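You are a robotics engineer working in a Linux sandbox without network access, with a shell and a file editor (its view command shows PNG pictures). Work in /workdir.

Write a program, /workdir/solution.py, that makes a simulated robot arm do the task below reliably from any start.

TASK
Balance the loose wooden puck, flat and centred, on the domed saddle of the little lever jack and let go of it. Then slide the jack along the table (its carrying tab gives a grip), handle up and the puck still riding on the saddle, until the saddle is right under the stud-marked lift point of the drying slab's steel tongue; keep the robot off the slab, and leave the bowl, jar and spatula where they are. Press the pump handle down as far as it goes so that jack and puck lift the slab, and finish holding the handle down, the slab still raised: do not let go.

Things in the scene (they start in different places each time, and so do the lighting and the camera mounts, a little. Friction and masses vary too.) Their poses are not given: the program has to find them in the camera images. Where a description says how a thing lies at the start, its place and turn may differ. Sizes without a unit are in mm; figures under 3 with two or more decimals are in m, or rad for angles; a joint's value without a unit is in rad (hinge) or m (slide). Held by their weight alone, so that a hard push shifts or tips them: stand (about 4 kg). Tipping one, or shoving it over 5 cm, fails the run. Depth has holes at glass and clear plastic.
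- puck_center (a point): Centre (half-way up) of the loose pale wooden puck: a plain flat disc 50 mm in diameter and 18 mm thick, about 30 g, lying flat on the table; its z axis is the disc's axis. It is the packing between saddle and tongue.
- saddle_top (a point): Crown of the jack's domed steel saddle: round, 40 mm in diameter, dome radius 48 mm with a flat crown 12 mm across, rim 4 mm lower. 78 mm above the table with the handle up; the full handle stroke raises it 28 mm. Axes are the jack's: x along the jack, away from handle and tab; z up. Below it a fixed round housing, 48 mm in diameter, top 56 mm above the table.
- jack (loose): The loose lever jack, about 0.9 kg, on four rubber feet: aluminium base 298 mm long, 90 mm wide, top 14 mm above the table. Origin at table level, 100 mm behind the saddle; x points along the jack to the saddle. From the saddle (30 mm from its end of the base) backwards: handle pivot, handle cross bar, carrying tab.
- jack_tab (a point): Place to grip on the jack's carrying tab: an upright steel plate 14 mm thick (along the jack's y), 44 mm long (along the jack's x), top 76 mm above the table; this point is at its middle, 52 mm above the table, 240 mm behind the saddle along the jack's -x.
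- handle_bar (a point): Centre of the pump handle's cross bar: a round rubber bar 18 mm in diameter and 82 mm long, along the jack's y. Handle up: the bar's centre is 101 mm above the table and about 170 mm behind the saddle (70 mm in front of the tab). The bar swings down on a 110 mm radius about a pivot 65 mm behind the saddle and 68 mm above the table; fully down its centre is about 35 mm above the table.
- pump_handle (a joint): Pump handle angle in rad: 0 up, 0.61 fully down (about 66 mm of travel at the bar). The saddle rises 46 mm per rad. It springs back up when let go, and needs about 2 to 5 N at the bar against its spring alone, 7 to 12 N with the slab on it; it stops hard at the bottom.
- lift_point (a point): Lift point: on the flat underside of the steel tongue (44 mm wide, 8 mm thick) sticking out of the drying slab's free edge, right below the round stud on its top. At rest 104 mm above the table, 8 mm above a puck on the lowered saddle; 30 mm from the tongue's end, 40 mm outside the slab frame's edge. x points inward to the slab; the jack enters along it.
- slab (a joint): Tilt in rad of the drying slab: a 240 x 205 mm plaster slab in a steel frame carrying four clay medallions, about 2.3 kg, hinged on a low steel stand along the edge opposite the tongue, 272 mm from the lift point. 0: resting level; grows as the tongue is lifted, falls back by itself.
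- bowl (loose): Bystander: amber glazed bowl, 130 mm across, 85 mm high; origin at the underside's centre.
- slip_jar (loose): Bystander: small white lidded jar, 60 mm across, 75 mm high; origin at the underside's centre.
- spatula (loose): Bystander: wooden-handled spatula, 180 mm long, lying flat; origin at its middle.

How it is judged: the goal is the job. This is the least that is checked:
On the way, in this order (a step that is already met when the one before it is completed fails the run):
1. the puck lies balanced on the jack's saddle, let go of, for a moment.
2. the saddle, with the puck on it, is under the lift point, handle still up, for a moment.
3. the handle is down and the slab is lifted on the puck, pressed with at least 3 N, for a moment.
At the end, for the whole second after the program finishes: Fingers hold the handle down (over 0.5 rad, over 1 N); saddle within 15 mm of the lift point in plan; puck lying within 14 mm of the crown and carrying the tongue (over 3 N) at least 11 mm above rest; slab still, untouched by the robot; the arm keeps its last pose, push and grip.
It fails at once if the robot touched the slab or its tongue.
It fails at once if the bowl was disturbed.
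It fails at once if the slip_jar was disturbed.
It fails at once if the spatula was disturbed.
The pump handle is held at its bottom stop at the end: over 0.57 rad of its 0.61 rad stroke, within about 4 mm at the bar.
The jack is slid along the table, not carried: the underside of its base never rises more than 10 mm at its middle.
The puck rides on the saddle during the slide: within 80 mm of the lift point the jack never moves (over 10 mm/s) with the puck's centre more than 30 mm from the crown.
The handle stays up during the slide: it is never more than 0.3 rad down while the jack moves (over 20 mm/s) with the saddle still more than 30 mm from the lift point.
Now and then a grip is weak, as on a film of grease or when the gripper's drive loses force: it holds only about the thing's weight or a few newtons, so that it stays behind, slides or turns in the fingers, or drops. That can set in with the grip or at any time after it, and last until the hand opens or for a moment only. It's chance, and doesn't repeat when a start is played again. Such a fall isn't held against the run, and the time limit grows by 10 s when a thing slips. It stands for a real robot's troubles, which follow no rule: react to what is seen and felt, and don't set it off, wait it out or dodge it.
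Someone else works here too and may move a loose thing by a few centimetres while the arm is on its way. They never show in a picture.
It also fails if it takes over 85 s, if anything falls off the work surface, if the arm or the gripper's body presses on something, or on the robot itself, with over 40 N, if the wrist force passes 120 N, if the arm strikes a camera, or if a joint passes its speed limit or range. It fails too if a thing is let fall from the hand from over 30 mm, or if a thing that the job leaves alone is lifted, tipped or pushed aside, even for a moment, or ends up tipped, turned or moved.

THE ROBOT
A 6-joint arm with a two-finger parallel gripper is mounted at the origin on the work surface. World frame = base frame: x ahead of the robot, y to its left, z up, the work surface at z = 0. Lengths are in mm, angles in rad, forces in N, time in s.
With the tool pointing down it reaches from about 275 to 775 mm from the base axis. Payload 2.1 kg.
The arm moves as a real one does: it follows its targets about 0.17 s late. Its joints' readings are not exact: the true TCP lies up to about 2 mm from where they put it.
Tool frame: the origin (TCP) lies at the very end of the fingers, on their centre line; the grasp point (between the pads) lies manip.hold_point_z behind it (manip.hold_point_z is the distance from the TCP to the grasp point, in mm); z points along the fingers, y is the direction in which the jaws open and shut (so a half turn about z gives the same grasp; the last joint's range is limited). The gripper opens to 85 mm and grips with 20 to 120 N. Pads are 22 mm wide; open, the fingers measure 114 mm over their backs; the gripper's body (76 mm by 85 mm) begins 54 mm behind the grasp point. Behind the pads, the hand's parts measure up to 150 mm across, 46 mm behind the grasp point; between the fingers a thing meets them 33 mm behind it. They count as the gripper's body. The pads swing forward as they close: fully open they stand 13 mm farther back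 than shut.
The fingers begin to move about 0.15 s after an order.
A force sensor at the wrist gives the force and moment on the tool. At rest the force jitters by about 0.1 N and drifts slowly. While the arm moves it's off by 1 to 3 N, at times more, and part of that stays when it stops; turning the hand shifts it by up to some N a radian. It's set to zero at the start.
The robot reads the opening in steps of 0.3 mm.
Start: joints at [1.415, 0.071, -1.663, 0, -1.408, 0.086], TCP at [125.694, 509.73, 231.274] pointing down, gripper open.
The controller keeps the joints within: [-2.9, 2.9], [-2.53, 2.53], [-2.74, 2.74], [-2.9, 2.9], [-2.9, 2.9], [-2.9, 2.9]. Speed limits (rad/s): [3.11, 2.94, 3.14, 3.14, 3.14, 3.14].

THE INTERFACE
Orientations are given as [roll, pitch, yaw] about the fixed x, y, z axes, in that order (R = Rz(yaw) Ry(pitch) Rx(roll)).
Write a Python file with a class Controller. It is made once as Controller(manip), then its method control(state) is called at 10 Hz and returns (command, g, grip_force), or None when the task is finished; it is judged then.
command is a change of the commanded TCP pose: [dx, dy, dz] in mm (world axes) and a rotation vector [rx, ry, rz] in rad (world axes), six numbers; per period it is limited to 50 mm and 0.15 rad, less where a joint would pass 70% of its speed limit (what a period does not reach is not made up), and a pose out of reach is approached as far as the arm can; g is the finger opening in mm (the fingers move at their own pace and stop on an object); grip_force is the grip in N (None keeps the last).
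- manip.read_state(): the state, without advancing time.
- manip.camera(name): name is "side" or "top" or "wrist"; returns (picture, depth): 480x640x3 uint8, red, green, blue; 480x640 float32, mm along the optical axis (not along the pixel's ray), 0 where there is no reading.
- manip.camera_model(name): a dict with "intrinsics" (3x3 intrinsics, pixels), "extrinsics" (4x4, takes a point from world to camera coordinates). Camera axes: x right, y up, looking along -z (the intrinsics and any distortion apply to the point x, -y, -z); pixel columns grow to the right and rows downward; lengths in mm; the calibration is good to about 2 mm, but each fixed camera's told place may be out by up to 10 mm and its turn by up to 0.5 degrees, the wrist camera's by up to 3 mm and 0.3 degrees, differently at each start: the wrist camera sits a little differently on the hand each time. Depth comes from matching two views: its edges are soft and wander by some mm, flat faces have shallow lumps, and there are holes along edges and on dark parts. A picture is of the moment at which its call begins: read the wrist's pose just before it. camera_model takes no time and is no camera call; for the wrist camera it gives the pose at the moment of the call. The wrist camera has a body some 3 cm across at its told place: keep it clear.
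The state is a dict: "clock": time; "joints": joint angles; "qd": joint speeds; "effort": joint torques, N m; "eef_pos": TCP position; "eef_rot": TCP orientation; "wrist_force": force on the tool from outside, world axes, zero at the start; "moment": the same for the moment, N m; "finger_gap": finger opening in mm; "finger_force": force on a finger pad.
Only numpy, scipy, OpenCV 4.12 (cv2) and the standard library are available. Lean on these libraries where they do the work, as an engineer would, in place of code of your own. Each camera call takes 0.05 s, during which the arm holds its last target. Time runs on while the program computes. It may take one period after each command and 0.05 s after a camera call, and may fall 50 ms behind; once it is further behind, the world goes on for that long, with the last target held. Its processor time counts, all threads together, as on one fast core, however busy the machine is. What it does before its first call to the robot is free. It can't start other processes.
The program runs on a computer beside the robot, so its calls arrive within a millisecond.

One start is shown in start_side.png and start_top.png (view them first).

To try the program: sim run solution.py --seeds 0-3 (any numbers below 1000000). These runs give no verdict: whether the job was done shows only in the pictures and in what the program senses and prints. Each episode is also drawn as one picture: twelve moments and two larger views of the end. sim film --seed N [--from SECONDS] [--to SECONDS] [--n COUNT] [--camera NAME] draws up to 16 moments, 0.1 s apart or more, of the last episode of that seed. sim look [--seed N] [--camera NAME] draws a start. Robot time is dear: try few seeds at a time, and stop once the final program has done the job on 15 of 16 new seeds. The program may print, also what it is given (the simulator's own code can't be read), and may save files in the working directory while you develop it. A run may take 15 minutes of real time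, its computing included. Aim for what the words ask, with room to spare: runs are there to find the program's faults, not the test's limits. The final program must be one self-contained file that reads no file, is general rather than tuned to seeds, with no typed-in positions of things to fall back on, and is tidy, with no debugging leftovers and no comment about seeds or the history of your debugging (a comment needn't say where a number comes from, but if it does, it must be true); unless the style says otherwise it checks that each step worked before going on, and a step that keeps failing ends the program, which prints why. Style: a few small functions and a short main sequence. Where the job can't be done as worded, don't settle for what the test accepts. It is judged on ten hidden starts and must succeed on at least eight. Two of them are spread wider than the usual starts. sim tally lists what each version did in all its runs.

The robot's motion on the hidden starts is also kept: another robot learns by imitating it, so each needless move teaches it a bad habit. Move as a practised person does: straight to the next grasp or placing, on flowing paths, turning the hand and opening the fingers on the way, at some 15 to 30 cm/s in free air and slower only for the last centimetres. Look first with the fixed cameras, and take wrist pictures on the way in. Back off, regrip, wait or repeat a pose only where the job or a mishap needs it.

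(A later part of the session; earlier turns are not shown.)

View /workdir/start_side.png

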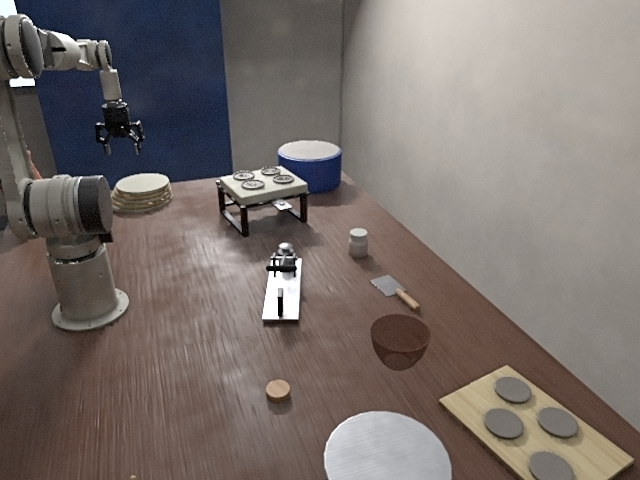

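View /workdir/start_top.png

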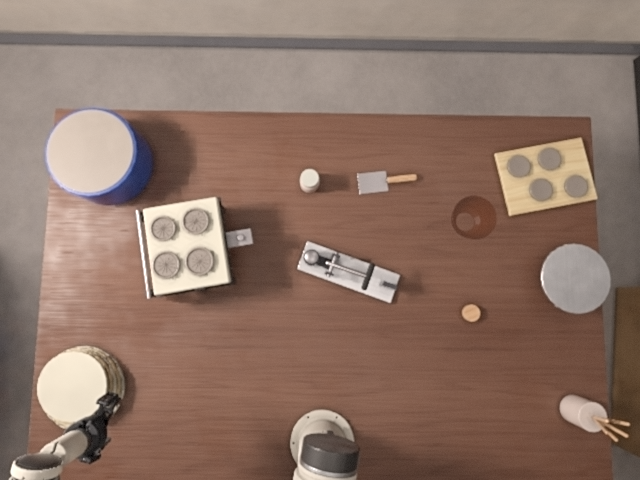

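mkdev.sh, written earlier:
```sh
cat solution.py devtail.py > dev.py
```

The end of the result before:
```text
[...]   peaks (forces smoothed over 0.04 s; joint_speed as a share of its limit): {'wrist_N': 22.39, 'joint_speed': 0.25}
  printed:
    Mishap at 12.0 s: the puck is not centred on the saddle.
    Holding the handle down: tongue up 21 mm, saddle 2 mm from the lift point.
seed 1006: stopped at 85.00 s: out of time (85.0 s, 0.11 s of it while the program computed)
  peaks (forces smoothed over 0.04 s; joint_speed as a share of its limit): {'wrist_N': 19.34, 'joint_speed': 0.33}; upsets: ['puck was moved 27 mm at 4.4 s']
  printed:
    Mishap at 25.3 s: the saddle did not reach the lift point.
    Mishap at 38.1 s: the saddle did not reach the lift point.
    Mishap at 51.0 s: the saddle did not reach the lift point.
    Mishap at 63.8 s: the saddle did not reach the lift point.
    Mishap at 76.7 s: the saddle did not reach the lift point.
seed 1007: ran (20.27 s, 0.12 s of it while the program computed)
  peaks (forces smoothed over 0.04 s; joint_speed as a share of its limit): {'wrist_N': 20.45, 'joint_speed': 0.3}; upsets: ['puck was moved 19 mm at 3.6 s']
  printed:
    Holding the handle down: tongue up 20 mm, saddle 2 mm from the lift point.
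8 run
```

```bash
cd /workdir; ls -t pics | head -8; sh mkdev.sh; rm -f data/run*; sed -i 's/^TRIES = 6/TRIES = 2/' dev.py; sim run dev.py --seeds 1004-1006
```

```text
film_56_1007.png
film_56_1006.png
film_56_1005.png
film_56_1004.png
film_56_1003.png
film_56_1002.png
film_56_1001.png
film_56_1000.png
seed 1004: ran (19.97 s, 0.47 s of it while the program computed)
  peaks (forces smoothed over 0.04 s; joint_speed as a share of its limit): {'wrist_N': 21.77, 'joint_speed': 0.36}; upsets: ['puck was moved 32 mm at 3.2 s']
  printed:
    Holding the handle down: tongue up 20 mm, saddle 2 mm from the lift point.
    log 8225
seed 1005: ran (20.7 s, 0.1 s of it while the program computed)
  peaks (forces smoothed over 0.04 s; joint_speed as a share of its limit): {'wrist_N': 22.62, 'joint_speed': 0.25}
  printed:
    Holding the handle down: tongue up 21 mm, saddle 1 mm from the lift point.
    log 7293
seed 1006: ran (39.7 s, 0.15 s of it while the program computed)
  peaks (forces smoothed over 0.04 s; joint_speed as a share of its limit): {'wrist_N': 12.62, 'joint_speed': 0.33}; upsets: ['puck was moved 27 mm at 4.4 s']
  printed:
    Mishap at 25.3 s: the saddle did not reach the lift point.
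    Mishap at 38.1 s: the saddle did not reach the lift point.
    Giving up: 2 tries have failed.
    log 10773
seed 1004 drawn, picture: /workdir/pics/film_59_1004.png
seed 1005 drawn, picture: /workdir/pics/film_59_1005.png
seed 1006 drawn, picture: /workdir/pics/film_59_1006.png
3 run
```

```bash
cd /workdir; grep -E 'grip_tab|slide' data/log10773.txt | cut -c1-170 | sed -n '10,62p'; echo; grep -E 'grip_tab|slide' data/log8225.txt | cut -c1-170;  echo; grep -E 'seat|grip_tab' data/log7293.txt | cut -c1-170 | sed -n '14,42p'
```

View /workdir/pics/film_56_1004.png

View /workdir/pics/film_59_1006.png

View /workdir/pics/film_56_1005.png

```text
11.82 grip_tab   92ms p[ 517.6 -198.9  125.8] y-1.80 F[-0.5  0.8 -0.2] Mz-0.03 g39.9/0 w:jack[561.  -10.5] 1.353 w:puck-
11.97 grip_tab   47ms p[ 512.6 -223.5  125. ] y-1.79 F[-0.2  1.5  0.7] Mz-0.03 g39.9/0 w:jack[561.9 -10.6] 1.350 w:puck-
12.12 grip_tab   37ms p[ 510.2 -239.7  112. ] y-1.79 F[-0.3  0.3  1.9] Mz-0.04 g39.9/0 w:jack-
12.28 grip_tab   41ms p[ 508.9 -246.8   86.9] y-1.79 F[0.4 2.4 1. ] Mz-0.01 g39.9/0 w:jack-
12.43 grip_tab   47ms p[ 508.1 -247.9   62.8] y-1.79 F[0.6 1.9 0.1] Mz-0.03 g39.9/0 w:jack-
12.57 grip_tab   80ms p[ 508.2 -248.1   46.8] y-1.79 F[ 0.1  0.7 -0.7] Mz-0.03 g39.9/0 w:jack-
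12.72 grip_tab   79ms p[ 508.4 -248.4   39.9] y-1.79 F[-0.2  1.1  0. ] Mz-0.03 g39.9/0 w:jack-
12.88 grip_tab   46ms p[ 508.7 -248.7   38.9] y-1.79 F[0.4 1.1 0. ] Mz-0.03 g39.9/0 w:jack-
13.03 grip_tab    0ms p[ 508.7 -248.7   38.7] y-1.79 F[0.3 1.  0.4] Mz-0.03 g39.9/0 
13.12 grip_tab    0ms p[ 508.7 -248.7   38.6] y-1.79 F[0.3 1.2 0.1] Mz-0.03 g34.2/0 
13.22 grip_tab    0ms p[ 508.5 -248.6   38.6] y-1.79 F[0.2 1.  0.1] Mz-0.02 g19.1/0 
13.32 grip_tab    0ms p[ 508.3 -248.6   38.8] y-1.79 F[-1.2  2.2  1.3] Mz0.26 g12.7/97 
13.43 slide_jac 194ms p[ 508.3 -248.6   38.8] y-1.79 F[-1.4  2.2  2.7] Mz0.26 g12.7/97 t:jack[560.2  -4.8] 1.367 t:puck[559.5  -3.8  95.9] t:slab[471.4 113.6] 1.327
13.57 slide_jac 107ms p[ 508.3 -248.6   38.8] y-1.79 F[-0.   1.1  4.3] Mz0.35 g12.7/97 w:jack-
13.72 slide_jac  89ms p[ 507.  -247.4   38.8] y-1.79 F[ 3.9 -6.   6.7] Mz-0.04 g12.7/98 w:jack-
13.88 slide_jac  85ms p[ 502.1 -241.6   38.8] y-1.79 F[ 5.3 -6.   5.7] Mz-0.58 g12.7/98 t:jack[557.    1.9] 1.361 t:puck[555.6   3.4  95.3]
14.03 slide_jac  62ms p[ 494.4 -233.3   38.9] y-1.79 F[ 4.7 -4.1  5.6] Mz-0.62 g12.7/98 w:jack-
14.18 slide_jac 104ms p[ 485.2 -224.6   38.9] y-1.79 F[ 4.9 -4.4  5.7] Mz-0.59 g12.7/98 w:jack-
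14.32 slide_jac 133ms p[ 475.4 -215.7   38.9] y-1.79 F[ 4.8 -2.9  4. ] Mz-0.60 g12.7/98 t:jack[531.4  26.8] 1.345 t:puck[530.2  30.4  93.7]
14.47 slide_jac  62ms p[ 465.5 -206.8   38.9] y-1.79 F[ 4.3 -3.3  5.7] Mz-0.58 g12.7/98 w:jack-
14.62 slide_jac  63ms p[ 455.4 -197.6   38.9] y-1.79 F[ 5.4 -3.8  4.2] Mz-0.55 g12.7/98 w:jack-
14.78 slide_jac  62ms p[ 445.5 -188.2   38.9] y-1.79 F[ 3.8 -4.2  4.6] Mz-0.54 g12.7/98 w:jack-
14.93 slide_jac  79ms p[ 436.  -178.5   38.9] y-1.80 F[ 2.6 -4.3  4.4] Mz-0.49 g12.7/98 w:jack-
15.07 slide_jac  99ms p[ 427.2 -168.2   38.9] y-1.80 F[ 2.6 -4.4  3.9] Mz-0.43 g12.7/98 w:jack-
15.22 slide_jac  99ms p[ 419.9 -157.5   38.9] y-1.81 F[ 2.7 -4.6  3.4] Mz-0.36 g12.7/98 w:jack-
15.38 slide_jac  97ms p[ 415.2 -146.9   38.8] y-1.81 F[ 1.1 -5.1  2.6] Mz-0.24 g12.7/98 w:jack-
15.53 slide_jac  62ms p[ 413.4 -138.    38.8] y-1.81 F[ 1.3 -5.4  4.5] Mz-0.13 g12.7/98 w:jack-
15.68 slide_jac 101ms p[ 413.5 -132.5   38.8] y-1.81 F[-0.1 -6.   6.5] Mz-0.09 g12.7/98 w:jack-
15.82 slide_jac  99ms p[ 413.8 -130.5   38.8] y-1.81 F[-1.1 -6.8  7.9] Mz-0.04 g12.7/98 w:jack-
15.97 slide_jac 102ms p[ 413.8 -130.2   38.8] y-1.81 F[-1.  -7.3  8.1] Mz-0.02 g12.7/98 w:jack-
16.12 slide_jac 102ms p[ 413.8 -130.2   38.8] y-1.81 F[-1.1 -7.2  7.9] Mz-0.00 g12.7/98 w:jack-
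16.27 slide_jac  94ms p[ 413.8 -130.2   38.7] y-1.81 F[-1.  -7.   7.9] Mz-0.00 g12.7/98 w:jack-
16.43 slide_jac  84ms p[ 413.8 -130.2   38.8] y-1.81 F[-0.9 -7.1  7.9] Mz-0.00 g12.7/98 w:jack-
16.57 slide_jac  86ms p[ 413.8 -130.2   38.8] y-1.81 F[-1.3 -7.2  8.1] Mz-0.01 g12.7/98 w:jack-
16.73 slide_jac  94ms p[ 413.8 -130.2   38.7] y-1.81 F[-1. -7.  8.] Mz-0.01 g12.7/98 w:jack-
16.88 slide_jac  94ms p[ 413.8 -130.2   38.7] y-1.81 F[-1.1 -7.2  7.8] Mz-0.01 g12.7/98 w:jack-
17.02 slide_jac  67ms p[ 413.8 -130.2   38.7] y-1.81 F[-0.9 -7.   8. ] Mz0.00 g12.7/98 w:jack-
17.18 slide_jac  87ms p[ 413.8 -130.2   38.8] y-1.81 F[-1.2 -7.2  8.2] Mz0.00 g12.7/98 w:jack-
17.32 slide_jac 102ms p[ 413.8 -130.2   38.8] y-1.81 F[-1.2 -7.1  7.9] Mz-0.00 g12.7/98 w:jack-
17.48 slide_jac 101ms p[ 413.8 -130.2   38.8] y-1.81 F[-1.2 -7.1  7.8] Mz0.00 g12.7/98 w:jack-
17.62 slide_jac 108ms p[ 413.8 -130.2   38.7] y-1.81 F[-1.1 -7.3  8.2] Mz0.00 g12.7/98 w:jack-
17.77 slide_jac  76ms p[ 413.8 -130.2   38.8] y-1.81 F[-1.2 -7.4  7.8] Mz0.01 g12.7/98 w:jack-
17.93 slide_jac  83ms p[ 413.8 -130.2   38.8] y-1.81 F[-1.  -7.4  8.1] Mz-0.01 g12.7/98 w:jack-
18.07 slide_jac  77ms p[ 413.8 -130.2   38.8] y-1.81 F[-1.1 -7.3  8. ] Mz0.01 g12.7/98 w:jack-
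18.23 slide_jac  91ms p[ 413.8 -130.2   38.8] y-1.81 F[-1.  -7.3  7.9] Mz0.00 g12.7/98 w:jack-
18.38 slide_jac  72ms p[ 413.8 -130.2   38.7] y-1.81 F[-1.  -7.2  7.8] Mz-0.00 g12.7/98 w:jack-
18.52 slide_jac  83ms p[ 413.8 -130.2   38.7] y-1.81 F[-1.  -7.4  7.9] Mz0.00 g12.7/98 w:jack-
18.68 slide_jac  76ms p[ 413.8 -130.2   38.7] y-1.81 F[-1.1 -7.2  8.2] Mz0.00 g12.7/98 w:jack-
18.82 slide_jac  51ms p[ 413.8 -130.2   38.8] y-1.81 F[-1.3 -7.1  8. ] Mz0.00 g12.7/98 w:jack-
18.98 slide_jac  52ms p[ 413.8 -130.2   38.7] y-1.81 F[-1.  -7.2  8. ] Mz-0.00 g12.7/98 w:jack-
19.12 slide_jac  96ms p[ 413.8 -130.2   38.8] y-1.81 F[-1.1 -7.2  8. ] Mz0.00 g12.7/98 w:jack-
19.27 slide_jac  89ms p[ 413.8 -130.2   38.8] y-1.81 F[-1.1 -7.2  8. ] Mz-0.00 g12.7/98 w:jack-
19.43 slide_jac  90ms p[ 413.8 -130.2   38.8] y-1.81 F[-1.2 -6.9  7.9] Mz-0.00 g12.7/98 w:jack-

 9.28 grip_tab   43ms p[445.6 109.8  80.2] y0.98 F[-0.1 -0.2  0.2] Mz0.00 g62.0/0 w:jack-
 9.43 grip_tab   43ms p[444.8 109.5  80.7] y0.98 F[ 0.3 -0.1 -1. ] Mz0.00 g62.0/0 w:jack-
 9.58 grip_tab   41ms p[445.3 109.7  93.1] y0.98 F[ 1.1  0.  -0.5] Mz-0.01 g62.0/0 w:jack-
 9.73 grip_tab   38ms p[446.5 109.8 111.3] y0.99 F[ 0.6  1.3 -0. ] Mz0.01 g62.0/0 w:jack-
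 9.88 grip_tab   91ms p[449.2 101.9 122.7] y1.02 F[ 0.5 -1.5 -0.3] Mz-0.01 g62.0/0 w:jack[445.6 110.1] 1.880 w:puck[445.4 110.2  96.2]
10.03 grip_tab   60ms p[454.9  84.1 125.9] y1.09 F[ 0.9  2.2 -1.6] Mz-0.00 g48.9/0 w:jack[445.9 110.2] 1.878 w:puck[445.9 109.9  96.2]
10.18 grip_tab   57ms p[462.5  59.9 126.3] y1.18 F[-0.5  0.4 -0.4] Mz-0.00 g39.9/0 w:jack[446.2 110.2] 1.877 w:puck[446.2 109.9  96.2]
10.33 grip_tab   60ms p[470.7  34.  126.3] y1.28 F[0.7 1.8 0.3] Mz-0.01 g39.9/0 w:jack[446.3 110.2] 1.879 w:puck[446.2 109.6  96.2]
10.48 grip_tab   87ms p[479.    8.1 126.3] y1.38 F[ 2.8 -0.1  0.9] Mz-0.01 g39.9/0 w:jack[446.6 110.2] 1.880 w:puck[446.6 109.5  96.2]
10.63 grip_tab   61ms p[487.3 -17.8 126.3] y1.48 F[-0.2  1.7  0.9] Mz-0.01 g39.9/0 w:jack[446.7 110.2] 1.880 w:puck-
10.78 grip_tab   60ms p[495.7 -43.6 126.3] y1.58 F[1.4 1.1 1.1] Mz0.01 g39.9/0 w:jack[447.1 110.4] 1.880 w:puck-
10.93 grip_tab   72ms p[504.  -68.6 126.3] y1.67 F[-0.5 -0.2  0.4] Mz-0.00 g39.9/0 w:jack[447.3 110.3] 1.880 w:puck-
11.08 grip_tab   58ms p[510.8 -89.6 126.1] y1.75 F[1.3 1.5 0.1] Mz-0.00 g39.9/0 w:jack[447.5 110.3] 1.880 w:puck-
11.23 grip_tab   47ms p[ 516.3 -105.5  125.4] y1.81 F[-0.8  0.4 -1. ] Mz0.00 g39.9/0 w:jack[447.8 110.4] 1.879 w:puck-
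11.38 grip_tab   63ms p[ 520.3 -116.2  113.1] y1.85 F[-0.8 -1.  -0.2] Mz-0.01 g39.9/0 w:jack[447.6 110.3] 1.882 w:puck-
11.53 grip_tab   71ms p[ 522.4 -120.9   88.4] y1.87 F[ 0.9  0.6 -0.8] Mz-0.01 g39.9/0 w:jack[447.7 110.2] 1.882 w:puck-
11.68 grip_tab   59ms p[ 522.3 -121.7   64. ] y1.88 F[ 1.4 -0.2  0.4] Mz-0.00 g39.9/0 w:jack[447.6 110.3] 1.882 w:puck-
11.83 grip_tab   56ms p[ 522.2 -121.8   47.3] y1.88 F[ 0.1  0.4 -0.3] Mz-0.00 g39.9/0 w:jack[447.4 110.3] 1.883 w:puck-
11.98 grip_tab   61ms p[ 522.4 -121.9   40.2] y1.88 F[ 0.   1.2 -0.2] Mz0.00 g39.9/0 w:jack[447.6 110.4] 1.882 w:puck-
12.13 grip_tab   58ms p[ 522.7 -121.9   38.9] y1.88 F[0.2 0.6 0.1] Mz-0.01 g39.9/0 w:jack[447.3 110.3] 1.883 w:puck-
12.28 grip_tab    0ms p[ 522.6 -121.9   38.7] y1.88 F[0.5 0.4 0. ] Mz-0.00 g39.9/0 
12.38 grip_tab    0ms p[ 522.6 -121.9   38.6] y1.88 F[ 0.2  0.4 -0.2] Mz-0.00 g34.2/0 
12.48 grip_tab    0ms p[ 522.4 -121.9   38.6] y1.88 F[-0.1  0.6 -0.1] Mz-0.01 g19.1/0 
12.58 grip_tab    0ms p[ 522.4 -121.9   38.8] y1.88 F[ 0.3  2.1 -1.7] Mz-0.23 g12.7/97 
12.68 slide_jac 224ms p[ 522.4 -121.9   38.8] y1.88 F[-1.   2.2  1.1] Mz-0.25 g12.7/98 t:jack[446.2 102.7] 1.888 t:puck[446.4 103.3  93.9] t:slab[539.9 100.2] 1.440
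12.92 slide_jac 100ms p[ 522.4 -121.9   38.8] y1.88 F[-2.4  5.8  3.3] Mz-0.33 g12.7/98 w:jack[448.2 110.5] 1.877
13.07 slide_jac  56ms p[ 522.8 -124.6   38.8] y1.88 F[-1.5  9.2  6.7] Mz-0.34 g12.7/98 w:jack[448.5 107.8] 1.878
13.22 slide_jac 103ms p[ 524.5 -132.2   38.8] y1.88 F[-2.7  7.6  4.7] Mz-0.27 g12.7/99 t:jack[447.8  92.1] 1.885 t:puck[445.5  93.7  95. ]
13.37 slide_jac 120ms p[ 529.6 -141.6   38.8] y1.89 F[-4.2  6.5  8.9] Mz0.25 g12.7/99 w:jack[453.  90.] 1.888
13.52 slide_jac 125ms p[ 536.5 -149.8   38.7] y1.87 F[-4.9  5.2 16.3] Mz0.71 g12.7/100 w:jack[461.2  82.2] 1.882
13.67 slide_jac  99ms p[ 538.  -155.7   38.8] y1.83 F[-2.7  3.9 12.2] Mz1.03 g12.7/100 t:jack[468.3  73.8] 1.845 t:puck[469.5  73.   95. ]
13.82 slide_jac  78ms p[ 534.9 -159.6   38.8] y1.77 F[-2.   1.7 11.5] Mz1.18 g12.7/100 w:jack[481.4  78.5] 1.790
13.97 slide_jac 100ms p[ 528.8 -161.3   38.8] y1.70 F[-1.   0.3  9.1] Mz1.24 g12.7/100 w:jack[492.3  79.9] 1.719
14.12 slide_jac 115ms p[ 521.4 -160.3   38.8] y1.62 F[-0.9 -2.1  7.7] Mz1.21 g12.7/99 w:jack[504.1  83.1] 1.640
14.27 slide_jac  99ms p[ 514.4 -157.    38.8] y1.55 F[-0.9 -3.8  6.3] Mz1.15 g12.7/99 w:jack[515.9  87. ] 1.563
14.42 slide_jac  84ms p[ 510.2 -150.9   38.8] y1.48 F[-3.  -6.   5.7] Mz1.01 g12.7/99 w:jack[527.4  92.5] 1.498
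14.57 slide_jac  59ms p[ 509.8 -143.5   38.8] y1.45 F[-2.7 -7.1  6.9] Mz0.80 g12.7/99 w:jack[536.9  99.1] 1.458
14.72 slide_jac  79ms p[ 510.7 -138.    38.8] y1.43 F[-3.3 -7.6  8.2] Mz0.65 g12.7/99 w:jack[541.7 104.1] 1.441
14.87 slide_jac 112ms p[ 510.9 -136.7   38.8] y1.43 F[-3.5 -8.   8.3] Mz0.69 g12.7/99 w:jack[542.8 105.3] 1.438
15.02 slide_jac   0ms p[ 511.1 -136.2   38.8] y1.43 F[-3.5 -7.2  7.6] Mz0.56 g12.7/99 
15.12 slide_jac   0ms p[ 511.  -136.    38.6] y1.43 F[ 0.2 -0.2 -0.2] Mz0.01 g18.8/0 

 7.65 seat_puck 112ms p[ 574.5 -147.5  131.1] y1.37 F[-0.2 -1.3 -1. ] Mz0.01 g48.2/41 w:puck[ 574.8 -147.5  146. ] w:jack[567.1  41.4] 1.732
 7.80 seat_puck  83ms p[ 573.1 -112.5  131. ] y1.43 F[0.  1.2 0.1] Mz-0.00 g48.2/41 w:puck[ 573.4 -112.2  145.9] w:jack[567.2  42.1] 1.726
 7.95 seat_puck 107ms p[571.7 -77.7 131. ] y1.50 F[-0.1 -0.4  0.1] Mz-0.00 g48.2/41 w:puck[572.  -77.4 145.9] w:jack[566.7  42.1] 1.727
 8.10 seat_puck  71ms p[570.4 -45.6 130.9] y1.56 F[-1.8  0.4 -1.4] Mz-0.00 g48.2/41 w:puck[570.7 -45.4 146. ] w:jack[566.5  41.6] 1.727
 8.25 seat_puck  99ms p[569.2 -18.2 130.8] y1.61 F[-2.   0.1 -0.6] Mz0.02 g48.2/41 w:puck[569.6 -18.1 146. ] w:jack[566.3  41.5] 1.728
 8.40 seat_puck  69ms p[568.1   4.  130.5] y1.66 F[ 1.1  1.  -1.4] Mz-0.00 g48.2/41 w:puck[568.5   4.  145.7] w:jack[565.8  41.2] 1.730
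 8.55 seat_puck  67ms p[567.1  21.  130.1] y1.69 F[ 0.6  0.9 -0.8] Mz-0.01 g48.2/41 w:puck[567.5  21.1 145.3] w:jack[566.   40.9] 1.728
 8.70 seat_puck  62ms p[566.6  32.9 129.5] y1.71 F[-1.5  0.6  0.2] Mz0.01 g48.2/41 w:puck[566.9  33.  144.6] w:jack[565.7  40.8] 1.730
 8.85 seat_puck 100ms p[566.1  39.1 117.8] y1.72 F[-1.  -0.3  0.8] Mz0.00 g48.2/41 w:puck[566.3  39.2 133. ] w:jack-
 9.00 seat_puck  65ms p[565.1  40.1 100.3] y1.73 F[-0.3  0.6 -1.3] Mz0.00 g48.2/41 w:puck[565.5  40.3 115.3] w:jack-
 9.15 seat_puck  63ms p[565.   40.2  87.9] y1.73 F[ 1.   1.4 -1.2] Mz-0.00 g48.2/41 w:puck[565.4  40.2 102.9] w:jack-
 9.30 seat_puck 189ms p[565.3  40.4  82.8] y1.73 F[-0.1 -0.1 -0.4] Mz0.01 g48.2/41 w:puck[565.6  40.4  97.8] w:jack- w:puck[565.7  40.6  97.2]
 9.50 seat_puck  55ms p[565.6  40.7  82. ] y1.73 F[-0.3 -0.2 -0.3] Mz0.01 g48.2/41 w:puck[566.   40.8  97. ]
 9.65 seat_puck   0ms p[565.5  40.7  81.1] y1.73 F[-0.4 -0.1  3.3] Mz0.01 g48.2/41 
 9.75 seat_puck   0ms p[565.6  40.7  81. ] y1.73 F[-1.8 -0.3  9. ] Mz0.00 g48.2/42 
 9.85 seat_puck   0ms p[565.6  40.7  80.9] y1.73 F[ 0.2 -0.   0.9] Mz0.00 g54.3/0 
 9.95 grip_tab   63ms p[565.5  40.7  80.8] y1.73 F[-0.2 -0.3  0. ] Mz0.00 g62.0/0 w:jack-
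10.10 grip_tab   93ms p[564.8  40.6  81.1] y1.73 F[-0.1  0.1 -0.4] Mz0.00 g62.0/0 w:jack-
10.25 grip_tab   55ms p[565.   40.6  93.2] y1.73 F[ 1.2  0.6 -0.3] Mz0.01 g62.0/0 w:jack-
10.40 grip_tab   68ms p[566.3  40.3 111.6] y1.73 F[-0.3  1.5 -0.3] Mz0.01 g62.0/0 w:jack[565.6  41.1] 1.730 w:puck[566.1  40.9  96.2]
10.55 grip_tab   84ms p[568.5  27.9 122.9] y1.73 F[-1.   0.8 -0.6] Mz-0.00 g48.9/0 w:jack[565.8  41.3] 1.728 w:puck[566.   40.7  96.2]
10.70 grip_tab  109ms p[572.9  -0.2 125.7] y1.73 F[-1.4  2.3  0.4] Mz0.01 g39.9/0 w:jack[565.8  41.5] 1.730 w:puck[566.1  40.4  96.2]
10.85 grip_tab  116ms p[578.8 -37.8 125.8] y1.73 F[-0.2 -0.6  0.8] Mz0.01 g39.9/0 w:jack[566.1  41.5] 1.732 w:puck[566.8  40.2  96.2]
11.00 grip_tab   73ms p[585.2 -77.6 125.8] y1.73 F[-0.5  1.4  0.8] Mz0.01 g39.9/0 w:jack[566.6  41.6] 1.728 w:puck-
11.15 grip_tab   91ms p[ 591.5 -116.5  125.7] y1.73 F[1.1 0.9 1.5] Mz0.01 g39.9/0 w:jack[566.7  42. ] 1.730 w:puck-
11.30 grip_tab   78ms p[ 596.6 -149.3  125.4] y1.73 F[-0.4  0.5 -1.6] Mz0.01 g39.9/0 w:jack[567.   41.8] 1.729 w:puck-
11.45 grip_tab   54ms p[ 601.  -173.8  124.5] y1.73 F[-0.1 -0.7 -0.2] Mz0.01 g39.9/0 w:jack[567.2  41.8] 1.730 w:puck-
11.60 grip_tab   86ms p[ 603.9 -189.8  111.5] y1.73 F[-0.3 -1.2 -0.2] Mz0.00 g39.9/0 w:jack[567.4  41.8] 1.729 w:puck-
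11.75 grip_tab   98ms p[ 605.6 -197.1   86.8] y1.73 F[-1.2  0.9 -0.5] Mz0.00 g39.9/0 w:jack[567.7  41.8] 1.728 w:puck-
```

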